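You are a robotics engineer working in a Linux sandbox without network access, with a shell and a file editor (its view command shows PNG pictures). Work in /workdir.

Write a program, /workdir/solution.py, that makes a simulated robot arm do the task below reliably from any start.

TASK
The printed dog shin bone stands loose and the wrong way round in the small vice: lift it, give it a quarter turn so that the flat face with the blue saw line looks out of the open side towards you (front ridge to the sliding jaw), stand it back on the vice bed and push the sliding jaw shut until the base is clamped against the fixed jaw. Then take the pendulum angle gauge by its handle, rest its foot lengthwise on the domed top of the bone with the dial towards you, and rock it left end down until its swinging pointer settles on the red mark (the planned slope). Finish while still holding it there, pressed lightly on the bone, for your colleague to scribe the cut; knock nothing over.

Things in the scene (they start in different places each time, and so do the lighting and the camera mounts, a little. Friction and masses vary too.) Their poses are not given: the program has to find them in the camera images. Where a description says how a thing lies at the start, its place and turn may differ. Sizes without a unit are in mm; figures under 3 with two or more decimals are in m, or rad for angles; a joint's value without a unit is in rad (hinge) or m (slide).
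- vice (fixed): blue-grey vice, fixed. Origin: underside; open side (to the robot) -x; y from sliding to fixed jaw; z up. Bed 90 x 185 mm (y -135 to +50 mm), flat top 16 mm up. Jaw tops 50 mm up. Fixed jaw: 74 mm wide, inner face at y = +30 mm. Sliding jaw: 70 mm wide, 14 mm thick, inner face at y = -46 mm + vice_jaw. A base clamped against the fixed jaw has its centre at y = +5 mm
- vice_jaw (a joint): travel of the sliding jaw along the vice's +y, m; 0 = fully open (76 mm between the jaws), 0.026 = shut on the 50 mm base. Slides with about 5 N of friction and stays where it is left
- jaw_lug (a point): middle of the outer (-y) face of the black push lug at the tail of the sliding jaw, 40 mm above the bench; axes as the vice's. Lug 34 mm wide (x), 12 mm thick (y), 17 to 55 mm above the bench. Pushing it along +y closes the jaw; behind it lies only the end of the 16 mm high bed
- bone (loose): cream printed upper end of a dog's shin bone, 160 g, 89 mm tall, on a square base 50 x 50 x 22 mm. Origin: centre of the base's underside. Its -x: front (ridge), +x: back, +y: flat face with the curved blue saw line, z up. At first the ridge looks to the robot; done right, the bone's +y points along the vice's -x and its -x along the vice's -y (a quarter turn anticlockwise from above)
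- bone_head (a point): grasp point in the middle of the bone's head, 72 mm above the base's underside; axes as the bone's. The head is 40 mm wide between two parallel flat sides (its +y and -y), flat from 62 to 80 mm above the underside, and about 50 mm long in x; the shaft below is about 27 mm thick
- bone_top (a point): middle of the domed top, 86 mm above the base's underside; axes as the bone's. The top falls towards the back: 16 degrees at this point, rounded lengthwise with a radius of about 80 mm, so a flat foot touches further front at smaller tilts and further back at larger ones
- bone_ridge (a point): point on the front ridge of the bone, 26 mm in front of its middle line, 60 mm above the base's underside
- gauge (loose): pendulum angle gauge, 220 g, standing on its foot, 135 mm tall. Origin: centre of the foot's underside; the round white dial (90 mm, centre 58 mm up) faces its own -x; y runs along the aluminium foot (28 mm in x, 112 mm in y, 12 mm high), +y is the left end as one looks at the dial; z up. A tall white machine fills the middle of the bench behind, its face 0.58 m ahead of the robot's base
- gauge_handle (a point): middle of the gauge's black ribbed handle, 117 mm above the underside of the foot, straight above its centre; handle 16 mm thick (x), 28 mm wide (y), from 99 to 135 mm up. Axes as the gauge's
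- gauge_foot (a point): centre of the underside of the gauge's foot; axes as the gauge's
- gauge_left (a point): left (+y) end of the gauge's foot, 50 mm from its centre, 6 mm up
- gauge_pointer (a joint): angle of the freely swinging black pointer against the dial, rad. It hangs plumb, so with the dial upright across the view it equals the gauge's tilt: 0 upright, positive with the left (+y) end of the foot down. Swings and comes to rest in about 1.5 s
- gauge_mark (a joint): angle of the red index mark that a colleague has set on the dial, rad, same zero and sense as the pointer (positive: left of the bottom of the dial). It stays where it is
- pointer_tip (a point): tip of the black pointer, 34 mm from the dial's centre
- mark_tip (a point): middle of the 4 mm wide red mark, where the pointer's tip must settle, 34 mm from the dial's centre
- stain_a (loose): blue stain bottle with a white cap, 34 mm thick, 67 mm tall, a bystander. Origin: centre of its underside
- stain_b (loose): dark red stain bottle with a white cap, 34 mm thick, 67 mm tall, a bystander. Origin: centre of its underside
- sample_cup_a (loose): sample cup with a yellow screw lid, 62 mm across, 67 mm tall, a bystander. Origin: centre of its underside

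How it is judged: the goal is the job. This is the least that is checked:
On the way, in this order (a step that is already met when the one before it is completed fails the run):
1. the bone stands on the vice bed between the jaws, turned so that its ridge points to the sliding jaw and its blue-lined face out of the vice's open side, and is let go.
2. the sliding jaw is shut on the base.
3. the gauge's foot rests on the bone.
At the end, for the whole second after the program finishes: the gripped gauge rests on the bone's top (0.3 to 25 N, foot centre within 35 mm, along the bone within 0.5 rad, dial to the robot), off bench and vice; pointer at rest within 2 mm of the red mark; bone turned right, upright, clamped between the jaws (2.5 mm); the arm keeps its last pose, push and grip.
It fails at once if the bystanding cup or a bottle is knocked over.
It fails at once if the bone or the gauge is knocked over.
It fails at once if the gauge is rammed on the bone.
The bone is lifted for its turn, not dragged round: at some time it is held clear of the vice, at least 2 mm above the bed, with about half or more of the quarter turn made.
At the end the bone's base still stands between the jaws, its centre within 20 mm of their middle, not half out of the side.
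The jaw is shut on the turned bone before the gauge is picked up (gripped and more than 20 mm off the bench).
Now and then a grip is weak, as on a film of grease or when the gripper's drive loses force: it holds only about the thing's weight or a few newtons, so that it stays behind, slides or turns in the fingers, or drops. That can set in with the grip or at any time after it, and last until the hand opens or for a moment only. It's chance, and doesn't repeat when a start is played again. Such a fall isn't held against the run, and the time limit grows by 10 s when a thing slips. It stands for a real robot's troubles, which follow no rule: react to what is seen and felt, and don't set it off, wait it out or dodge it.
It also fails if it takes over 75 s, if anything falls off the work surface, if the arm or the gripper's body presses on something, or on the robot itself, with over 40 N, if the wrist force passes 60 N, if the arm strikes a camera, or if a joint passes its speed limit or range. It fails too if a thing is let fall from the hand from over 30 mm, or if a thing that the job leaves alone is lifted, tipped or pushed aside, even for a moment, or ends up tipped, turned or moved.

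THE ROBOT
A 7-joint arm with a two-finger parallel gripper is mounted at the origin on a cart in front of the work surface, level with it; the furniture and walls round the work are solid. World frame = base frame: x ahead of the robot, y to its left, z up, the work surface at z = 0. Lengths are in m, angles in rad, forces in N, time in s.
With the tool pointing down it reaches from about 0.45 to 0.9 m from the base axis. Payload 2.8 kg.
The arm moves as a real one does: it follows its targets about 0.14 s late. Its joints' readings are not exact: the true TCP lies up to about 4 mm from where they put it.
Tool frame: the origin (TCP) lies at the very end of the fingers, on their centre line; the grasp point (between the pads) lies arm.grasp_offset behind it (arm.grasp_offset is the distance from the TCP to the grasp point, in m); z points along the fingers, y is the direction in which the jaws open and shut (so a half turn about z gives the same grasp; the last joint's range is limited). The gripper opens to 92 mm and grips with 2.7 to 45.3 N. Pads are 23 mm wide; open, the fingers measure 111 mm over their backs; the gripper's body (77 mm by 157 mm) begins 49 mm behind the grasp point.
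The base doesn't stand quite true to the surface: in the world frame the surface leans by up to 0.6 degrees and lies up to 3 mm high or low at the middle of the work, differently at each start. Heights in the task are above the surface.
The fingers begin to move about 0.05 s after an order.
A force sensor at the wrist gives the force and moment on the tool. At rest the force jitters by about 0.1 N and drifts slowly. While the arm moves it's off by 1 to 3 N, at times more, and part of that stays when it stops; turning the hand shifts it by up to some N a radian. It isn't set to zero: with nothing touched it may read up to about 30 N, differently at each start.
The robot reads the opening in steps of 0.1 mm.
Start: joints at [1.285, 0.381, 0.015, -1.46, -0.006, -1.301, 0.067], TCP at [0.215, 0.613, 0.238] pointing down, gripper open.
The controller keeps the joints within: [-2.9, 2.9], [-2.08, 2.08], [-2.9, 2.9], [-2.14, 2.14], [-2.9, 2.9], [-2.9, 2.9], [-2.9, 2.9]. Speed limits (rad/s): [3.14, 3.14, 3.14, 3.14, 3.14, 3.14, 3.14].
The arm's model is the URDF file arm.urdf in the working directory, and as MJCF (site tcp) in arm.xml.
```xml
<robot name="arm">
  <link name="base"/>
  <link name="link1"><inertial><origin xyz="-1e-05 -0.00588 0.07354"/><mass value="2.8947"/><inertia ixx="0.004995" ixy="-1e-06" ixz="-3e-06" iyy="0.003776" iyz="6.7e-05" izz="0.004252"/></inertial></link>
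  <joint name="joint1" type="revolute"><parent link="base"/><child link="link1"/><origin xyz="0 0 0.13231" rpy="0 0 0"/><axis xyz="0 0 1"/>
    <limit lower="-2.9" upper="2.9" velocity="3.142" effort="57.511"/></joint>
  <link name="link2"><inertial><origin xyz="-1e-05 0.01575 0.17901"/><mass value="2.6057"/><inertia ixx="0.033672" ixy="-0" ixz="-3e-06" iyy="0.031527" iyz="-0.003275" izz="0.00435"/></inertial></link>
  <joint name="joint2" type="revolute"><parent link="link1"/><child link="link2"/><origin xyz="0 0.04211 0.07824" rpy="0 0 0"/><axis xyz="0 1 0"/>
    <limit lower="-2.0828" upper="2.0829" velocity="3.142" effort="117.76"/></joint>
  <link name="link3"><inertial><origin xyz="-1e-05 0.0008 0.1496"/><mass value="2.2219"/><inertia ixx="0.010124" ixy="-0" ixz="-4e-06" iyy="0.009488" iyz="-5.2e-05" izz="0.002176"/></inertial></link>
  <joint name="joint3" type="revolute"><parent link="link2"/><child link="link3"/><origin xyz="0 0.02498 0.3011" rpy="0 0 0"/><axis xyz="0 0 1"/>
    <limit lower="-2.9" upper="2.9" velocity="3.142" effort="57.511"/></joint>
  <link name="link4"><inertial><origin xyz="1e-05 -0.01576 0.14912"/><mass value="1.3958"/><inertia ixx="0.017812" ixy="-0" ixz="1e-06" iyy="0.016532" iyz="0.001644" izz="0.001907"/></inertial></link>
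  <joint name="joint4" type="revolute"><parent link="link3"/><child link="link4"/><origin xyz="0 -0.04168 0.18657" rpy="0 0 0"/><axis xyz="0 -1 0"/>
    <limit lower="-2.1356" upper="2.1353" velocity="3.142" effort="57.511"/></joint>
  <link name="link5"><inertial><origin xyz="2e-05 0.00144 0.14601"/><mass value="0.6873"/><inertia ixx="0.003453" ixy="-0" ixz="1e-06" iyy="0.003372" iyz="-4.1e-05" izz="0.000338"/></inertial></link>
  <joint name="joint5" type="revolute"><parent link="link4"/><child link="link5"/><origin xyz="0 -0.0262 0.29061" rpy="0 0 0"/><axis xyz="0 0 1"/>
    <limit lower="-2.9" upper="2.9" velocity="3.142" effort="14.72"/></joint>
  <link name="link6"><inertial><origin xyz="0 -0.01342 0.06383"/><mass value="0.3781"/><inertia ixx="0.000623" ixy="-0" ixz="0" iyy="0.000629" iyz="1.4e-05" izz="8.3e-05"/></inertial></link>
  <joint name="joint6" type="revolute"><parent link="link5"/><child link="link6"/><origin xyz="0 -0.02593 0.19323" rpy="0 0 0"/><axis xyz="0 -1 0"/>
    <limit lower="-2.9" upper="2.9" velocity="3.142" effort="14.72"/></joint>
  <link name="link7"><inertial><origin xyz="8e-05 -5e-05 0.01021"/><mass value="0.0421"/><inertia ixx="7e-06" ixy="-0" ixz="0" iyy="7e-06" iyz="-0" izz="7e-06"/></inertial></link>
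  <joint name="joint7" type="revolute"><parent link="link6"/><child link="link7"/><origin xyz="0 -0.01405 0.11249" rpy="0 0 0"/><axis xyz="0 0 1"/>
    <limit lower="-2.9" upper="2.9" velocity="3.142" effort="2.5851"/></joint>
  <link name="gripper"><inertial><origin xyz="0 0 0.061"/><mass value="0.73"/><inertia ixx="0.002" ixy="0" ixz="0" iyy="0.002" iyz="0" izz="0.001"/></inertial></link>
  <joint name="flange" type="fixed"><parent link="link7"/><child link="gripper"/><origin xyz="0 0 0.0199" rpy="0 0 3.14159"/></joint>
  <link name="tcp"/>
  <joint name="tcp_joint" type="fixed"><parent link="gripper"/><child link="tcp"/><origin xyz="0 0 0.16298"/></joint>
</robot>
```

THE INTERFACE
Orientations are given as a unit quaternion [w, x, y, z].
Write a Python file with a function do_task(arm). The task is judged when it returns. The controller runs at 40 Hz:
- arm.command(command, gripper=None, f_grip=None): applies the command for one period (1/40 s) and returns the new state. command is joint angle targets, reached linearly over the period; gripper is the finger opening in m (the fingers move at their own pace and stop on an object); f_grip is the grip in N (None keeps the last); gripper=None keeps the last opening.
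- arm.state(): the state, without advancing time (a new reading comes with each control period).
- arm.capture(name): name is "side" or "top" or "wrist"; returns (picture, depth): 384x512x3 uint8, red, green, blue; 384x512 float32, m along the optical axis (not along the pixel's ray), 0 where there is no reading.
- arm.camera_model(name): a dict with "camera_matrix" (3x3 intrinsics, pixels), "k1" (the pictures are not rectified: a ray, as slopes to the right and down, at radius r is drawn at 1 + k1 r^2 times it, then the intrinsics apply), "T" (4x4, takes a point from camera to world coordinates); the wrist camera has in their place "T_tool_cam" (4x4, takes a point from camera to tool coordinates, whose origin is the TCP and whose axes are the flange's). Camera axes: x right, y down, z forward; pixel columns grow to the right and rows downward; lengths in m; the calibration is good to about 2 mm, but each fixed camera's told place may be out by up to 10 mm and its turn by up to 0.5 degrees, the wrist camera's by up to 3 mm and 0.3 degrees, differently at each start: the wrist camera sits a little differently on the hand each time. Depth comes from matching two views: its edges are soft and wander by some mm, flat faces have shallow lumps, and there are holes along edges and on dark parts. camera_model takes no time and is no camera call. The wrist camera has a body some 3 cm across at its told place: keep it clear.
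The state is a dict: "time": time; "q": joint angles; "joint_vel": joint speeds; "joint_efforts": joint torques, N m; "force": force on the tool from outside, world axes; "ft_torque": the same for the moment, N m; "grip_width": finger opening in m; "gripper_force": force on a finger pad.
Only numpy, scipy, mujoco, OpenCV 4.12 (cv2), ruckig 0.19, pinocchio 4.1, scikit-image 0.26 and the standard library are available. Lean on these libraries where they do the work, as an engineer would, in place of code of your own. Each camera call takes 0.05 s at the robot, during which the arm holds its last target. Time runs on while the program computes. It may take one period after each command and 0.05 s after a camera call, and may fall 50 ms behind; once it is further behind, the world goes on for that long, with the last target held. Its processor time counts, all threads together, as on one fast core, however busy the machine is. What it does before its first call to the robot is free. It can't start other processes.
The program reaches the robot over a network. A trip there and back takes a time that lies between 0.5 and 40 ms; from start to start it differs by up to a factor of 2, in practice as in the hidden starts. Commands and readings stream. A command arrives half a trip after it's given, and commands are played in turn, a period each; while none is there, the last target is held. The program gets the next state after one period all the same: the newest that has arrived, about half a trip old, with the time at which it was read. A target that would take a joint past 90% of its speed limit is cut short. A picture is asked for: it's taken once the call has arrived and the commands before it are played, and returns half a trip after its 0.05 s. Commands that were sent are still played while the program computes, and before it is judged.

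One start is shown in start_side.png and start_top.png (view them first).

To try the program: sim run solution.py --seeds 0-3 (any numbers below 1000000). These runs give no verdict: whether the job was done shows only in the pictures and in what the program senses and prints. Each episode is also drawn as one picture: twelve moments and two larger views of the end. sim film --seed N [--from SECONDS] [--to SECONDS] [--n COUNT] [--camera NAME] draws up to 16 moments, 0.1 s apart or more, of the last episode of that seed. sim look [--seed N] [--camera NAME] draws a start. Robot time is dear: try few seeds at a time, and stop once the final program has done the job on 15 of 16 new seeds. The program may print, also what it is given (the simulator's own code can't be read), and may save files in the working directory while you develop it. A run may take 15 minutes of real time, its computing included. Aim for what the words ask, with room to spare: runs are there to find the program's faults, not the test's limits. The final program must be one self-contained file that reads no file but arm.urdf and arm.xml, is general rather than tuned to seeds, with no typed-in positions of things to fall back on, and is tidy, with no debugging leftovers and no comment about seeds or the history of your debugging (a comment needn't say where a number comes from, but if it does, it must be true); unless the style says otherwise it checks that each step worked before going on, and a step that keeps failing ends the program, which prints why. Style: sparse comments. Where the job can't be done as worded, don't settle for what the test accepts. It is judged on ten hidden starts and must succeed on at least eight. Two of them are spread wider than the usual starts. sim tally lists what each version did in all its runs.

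View /workdir/start_side.png

View /workdir/start_top.png

```bash
cd /workdir; ls -la; cat arm.xml; sim --help; nproc; which python python3; python3 --version
```

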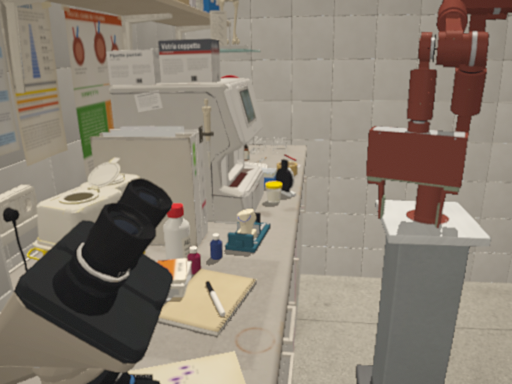

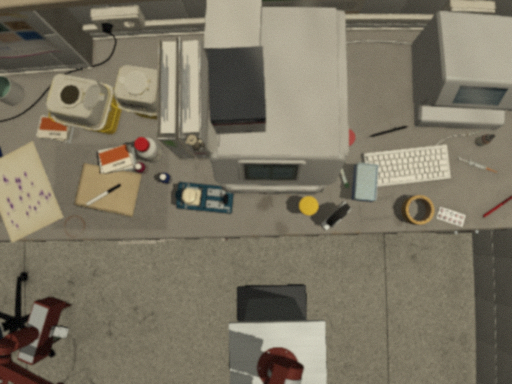

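```text
total 560
drwxr-xr-x  3 agent agent   4096 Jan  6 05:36 .
drwxr-xr-x 23 root  root    4096 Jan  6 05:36 ..
-rw-r--r--  1 agent agent   3458 Jan  1  1970 arm.urdf
-rw-r--r--  1 agent agent   2398 Jan  1  1970 arm.xml
drwxr-xr-x  2 agent agent   4096 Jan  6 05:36 pics
-rw-r--r--  1 agent agent 233297 Jan  1  1970 start_side.png
-rw-r--r--  1 agent agent 316559 Jan  1  1970 start_top.png
<mujoco model="arm">
  <compiler angle="radian" eulerseq="XYZ"/>
  <worldbody>
    <body name="link1" pos="0 0 0.13231" euler="0 0 0">
      <joint name="joint1" axis="0 0 1" range="-2.9 2.9" armature="0.302"/>
      <inertial pos="-1e-05 -0.00588 0.07354" mass="2.8947" fullinertia="0.004995 0.003776 0.004252 -1e-06 -3e-06 6.7e-05"/>
      <body name="link2" pos="0 0.04211 0.07824" euler="0 0 0">
        <joint name="joint2" axis="0 1 0" range="-2.0828 2.0829" armature="0.604"/>
        <inertial pos="-1e-05 0.01575 0.17901" mass="2.6057" fullinertia="0.033672 0.031527 0.00435 -0 -3e-06 -0.003275"/>
        <body name="link3" pos="0 0.02498 0.3011" euler="0 0 0">
          <joint name="joint3" axis="0 0 1" range="-2.9 2.9" armature="0.146"/>
          <inertial pos="-1e-05 0.0008 0.1496" mass="2.2219" fullinertia="0.010124 0.009488 0.002176 -0 -4e-06 -5.2e-05"/>
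          <body name="link4" pos="0 -0.04168 0.18657" euler="0 0 0">
            <joint name="joint4" axis="0 -1 0" range="-2.1356 2.1353" armature="0.16"/>
            <inertial pos="1e-05 -0.01576 0.14912" mass="1.3958" fullinertia="0.017812 0.016532 0.001907 -0 1e-06 0.001644"/>
            <body name="link5" pos="0 -0.0262 0.29061" euler="0 0 0">
              <joint name="joint5" axis="0 0 1" range="-2.9 2.9" armature="0.024"/>
              <inertial pos="2e-05 0.00144 0.14601" mass="0.6873" fullinertia="0.003453 0.003372 0.000338 -0 1e-06 -4.1e-05"/>
              <body name="link6" pos="0 -0.02593 0.19323" euler="0 0 0">
                <joint name="joint6" axis="0 -1 0" range="-2.9 2.9" armature="0.0235"/>
                <inertial pos="0 -0.01342 0.06383" mass="0.3781" fullinertia="0.000623 0.000629 8.3e-05 -0 0 1.4e-05"/>
                <body name="link7" pos="0 -0.01405 0.11249" euler="0 0 0">
                  <joint name="joint7" axis="0 0 1" range="-2.9 2.9" armature="0.00266"/>
                  <inertial pos="8e-05 -5e-05 0.01021" mass="0.0421" fullinertia="7e-06 7e-06 7e-06 -0 0 -0"/>
                  <body name="gripper" pos="0 0 0.0199" euler="0 0 3.14159">
                    <inertial pos="0 0 0.061" mass="0.73" diaginertia="0.002 0.002 0.001"/>
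                    <site name="tcp" pos="0 0 0.16298"/>
                  </body>
                </body>
              </body>
            </body>
          </body>
        </body>
      </body>
    </body>
  </worldbody>
</mujoco>usage: sim [-h] {run,look,film,tally} ...

positional arguments:
  {run,look,film,tally}

options:
  -h, --help            show this help message and exit
4
/bin/python
/bin/python3
Python 3.13.15
```

```bash
cd /workdir; sim run --help; sim look --help; sim film --help; sim tally --help; ls pics; cat arm.urdf | head -5; python -c "import matplotlib" 
```

```text
usage: sim run [-h] [--seeds SEEDS] [--film] program

positional arguments:
  program

options:
  -h, --help     show this help message and exit
  --seeds SEEDS
  --film
usage: sim look [-h] [--seed SEED] [--camera CAMERA]

options:
  -h, --help       show this help message and exit
  --seed SEED
  --camera CAMERA
usage: sim film [-h] [--seed SEED] [--from START] [--to STOP] [--n N]
                [--camera CAMERA]

options:
  -h, --help       show this help message and exit
  --seed SEED
  --from START
  --to STOP
  --n N
  --camera CAMERA
usage: sim tally [-h] [program]

positional arguments:
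  program

options:
  -h, --help  show this help message and exit
<robot name="arm">
  <link name="base"/>
  <link name="link1"><inertial><origin xyz="-1e-05 -0.00588 0.07354"/><mass value="2.8947"/><inertia ixx="0.004995" ixy="-1e-06" ixz="-3e-06" iyy="0.003776" iyz="6.7e-05" izz="0.004252"/></inertial></link>
  <joint name="joint1" type="revolute"><parent link="base"/><child link="link1"/><origin xyz="0 0 0.13231" rpy="0 0 0"/><axis xyz="0 0 1"/>
    <limit lower="-2.9" upper="2.9" velocity="3.142" effort="57.511"/></joint>
Traceback (most recent call last):
  File "<string>", line 1, in <module>
    import matplotlib
ModuleNotFoundError: No module named 'matplotlib'
```

```bash
cd /workdir; for s in 0 1 2 3 4 5; do sim look --seed $s; done; sim look --seed 0 --camera wrist; ls pics
```

```text
picture: /workdir/pics/look_1.png
picture: /workdir/pics/look_2.png
picture: /workdir/pics/look_3.png
picture: /workdir/pics/look_4.png
picture: /workdir/pics/look_5.png
picture: /workdir/pics/look_6.png
picture: /workdir/pics/look_7.png
look_1.png
look_2.png
look_3.png
look_4.png
look_5.png
look_6.png
look_7.png
```

View /workdir/pics/look_1.png

View /workdir/pics/look_2.png

View /workdir/pics/look_7.png

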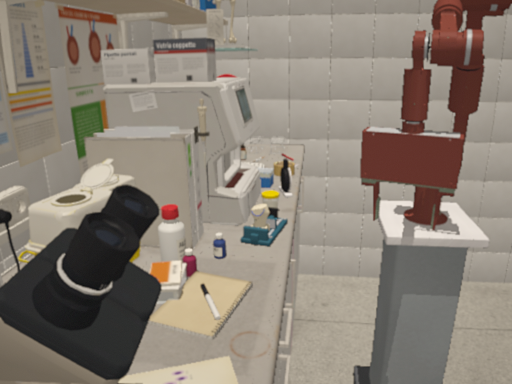

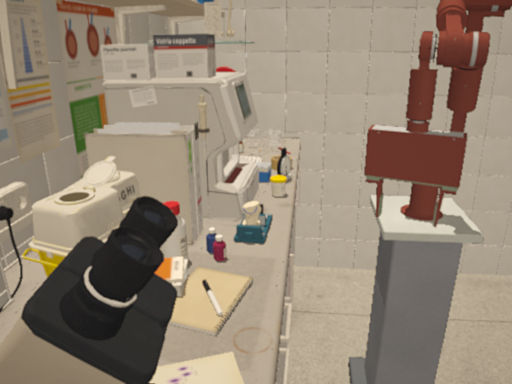

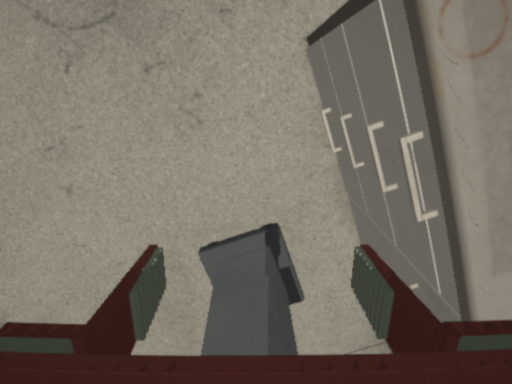

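```bash
cd /workdir; mkdir -p data; cat > probe.py <<'E'
import numpy as np, pickle, time, os, glob
def do_task(arm):
    d={}
    for n in ("top","side","wrist"):
        d[n]=arm.capture(n); d[n+"_m"]=arm.camera_model(n)
    d["s"]=arm.state()
    k=len(glob.glob("/workdir/data/p*.pkl"))
    print(k, arm.grasp_offset, d["s"], d["top_m"], d["side_m"], d["wrist_m"], [a for a in dir(arm) if a[0]!="_"])
    pickle.dump(d,open("/workdir/data/p%d_%d.pkl"%(k,os.getpid()),"wb"))
E
sim run probe.py --seeds 0-1; ls data; for s in 0 1 2 3 4 5 6 7 8 9 10 11; do sim look --seed $s --camera top; done
```

```text
seed 0: ran (1.49 s)
  peaks (forces smoothed over 0.04 s; joint_speed as a share of its limit): {'wrist_N': 0.01, 'joint_speed': 0.0}
  printed:
    0 0.0115 {'time': 0.1833, 'q': array([ 1.28463221,  0.38370593,  0.01772123, -1.45992363, -0.00586191,
           -1.3008581 ,  0.06825863]), 'joint_vel': array([-0.00092132, -0.00268394,  0.00014043, -0.00039458, -0.00027164,
           -0.00274493, -0.00095903]), 'joint_efforts': array([  0.03518726, -21.13042062,  -0.99658581,  11.94559486,
            -0.83142411,  -0.30355418,   0.03806631]), 'force': array([  4.03283455,   7.77700871, -12.89883806]), 'ft_torque': array([ 0.19517661, -0.23757431, -0.07967392]), 'gripper_force': 0.0, 'grip_width': 0.091625} {'camera_matrix': array([[422.69594996,   0.        , 253.96137575],
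           [  0.        , 422.69594996, 194.93339168],
           [  0.        ,   0.        ,   1.        ]]), 'k1': -0.11538589891354191, 'T': array([[-1.65287189e-04, -9.97005837e-01,  7.73261551e-02,
             4.76749407e-01],
           [-9.99991023e-01,  4.92183398e-04,  4.20845981e-03,
             6.69533358e-02],
           [-4.23391764e-03, -7.73247654e-02, -9.96996968e-01,
             1.41000261e+00],
           [ 0.00000000e+00,  0.00000000e+00,  0.00000000e+00,
             1.00000000e+00]])} {'camera_matrix': array([[407.39320559,   0.        , 255.3228091 ],
           [  0.        , 407.39320559, 186.74420141],
           [  0.        ,   0.        ,   1.        ]]), 'k1': -0.08305577014933703, 'T': array([[-0.98979439, -0.03453476,  0.13825492,  0.37451742],
           [-0.14205115,  0.31630042, -0.93796349,  1.295801  ],
           [-0.01133775, -0.94803027, -0.31797808,  0.5162296 ],
           [ 0.        ,  0.        ,  0.        ,  1.        ]])} {'camera_matrix': array([[327.26176511,   0.        , 250.22650792],
           [  0.        , 327.26176511, 195.26879737],
           [  0.        ,   0.        ,   1.        ]]), 'k1': -0.04811535309526886, 'T_tool_cam': array([[-2.74046845e-04, -9.54525511e-01, -2.98129123e-01,
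             7.85336263e-02],
           [ 9.99999878e-01, -3.84340105e-04,  3.11326927e-04,
            -3.04487591e-03],
           [-4.11752473e-04, -2.98129001e-01,  9.54525499e-01,
            -1.43711310e-01],
           [ 0.00000000e+00,  0.00000000e+00,  0.00000000e+00,
             1.00000000e+00]])} ['Unreachable', 'camera_model', 'capture', 'command', 'grasp_offset', 'state']
seed 1: ran (1.51 s)
  peaks (forces smoothed over 0.04 s; joint_speed as a share of its limit): {'wrist_N': 0.29, 'joint_speed': 0.0}
  printed:
    1 0.0115 {'time': 0.2, 'q': array([ 1.28731324,  0.38089168,  0.0177267 , -1.45992092, -0.00578051,
           -1.30091738,  0.06836991]), 'joint_vel': array([ 1.83910304e-03,  1.28610797e-03,  9.80516328e-05, -5.10478711e-07,
           -4.02653960e-04, -4.48871581e-04, -7.84321779e-04]), 'joint_efforts': array([-2.27555335e-01, -2.49262335e+01, -1.02420471e+00,  1.19961790e+01,
           -8.40489163e-01, -2.35057642e-01,  2.17806870e-02]), 'force': array([ 1.22110993, -7.36022825, -3.41494111]), 'ft_torque': array([-0.09479625,  0.00784954, -0.09663688]), 'gripper_force': 0.0, 'grip_width': 0.091625} {'camera_matrix': array([[422.69594996,   0.        , 253.96137575],
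           [  0.        , 422.69594996, 194.93339168],
           [  0.        ,   0.        ,   1.        ]]), 'k1': -0.11538589891354191, 'T': array([[-0.0191205 , -0.99880285,  0.04502528,  0.48292486],
           [-0.99981062,  0.01893775, -0.00448196,  0.06638704],
           [ 0.00362391, -0.04510245, -0.99897579,  1.40017892],
           [ 0.        ,  0.        ,  0.        ,  1.        ]])} {'camera_matrix': array([[407.39320559,   0.        , 255.3228091 ],
           [  0.        , 407.39320559, 186.74420141],
           [  0.        ,   0.        ,   1.        ]]), 'k1': -0.08305577014933703, 'T': array([[-0.99225644, -0.04317244,  0.11646158,  0.39651989],
           [-0.12418579,  0.32787356, -0.93652379,  1.30352203],
           [ 0.00224735, -0.94373464, -0.33069606,  0.53090802],
           [ 0.        ,  0.        ,  0.        ,  1.        ]])} {'camera_matrix': array([[327.26176511,   0.        , 250.22650792],
           [  0.        , 327.26176511, 195.26879737],
           [  0.        ,   0.        ,   1.        ]]), 'k1': -0.04811535309526886, 'T_tool_cam': array([[-2.74046845e-04, -9.54525511e-01, -2.98129123e-01,
             7.85334158e-02],
           [ 9.99999878e-01, -3.84340105e-04,  3.11326927e-04,
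            -3.04269252e-03],
           [-4.11752473e-04, -2.98129001e-01,  9.54525499e-01,
            -1.43711560e-01],
           [ 0.00000000e+00,  0.00000000e+00,  0.00000000e+00,
             1.00000000e+00]])} ['Unreachable', 'camera_model', 'capture', 'command', 'grasp_offset', 'state']
2 run
p0_1023.pkl
p1_1024.pkl
picture: /workdir/pics/look_8.png
picture: /workdir/pics/look_9.png
picture: /workdir/pics/look_10.png
picture: /workdir/pics/look_11.png
picture: /workdir/pics/look_12.png
picture: /workdir/pics/look_13.png
picture: /workdir/pics/look_14.png
picture: /workdir/pics/look_15.png
picture: /workdir/pics/look_16.png
picture: /workdir/pics/look_17.png
picture: /workdir/pics/look_18.png
picture: /workdir/pics/look_19.png
```

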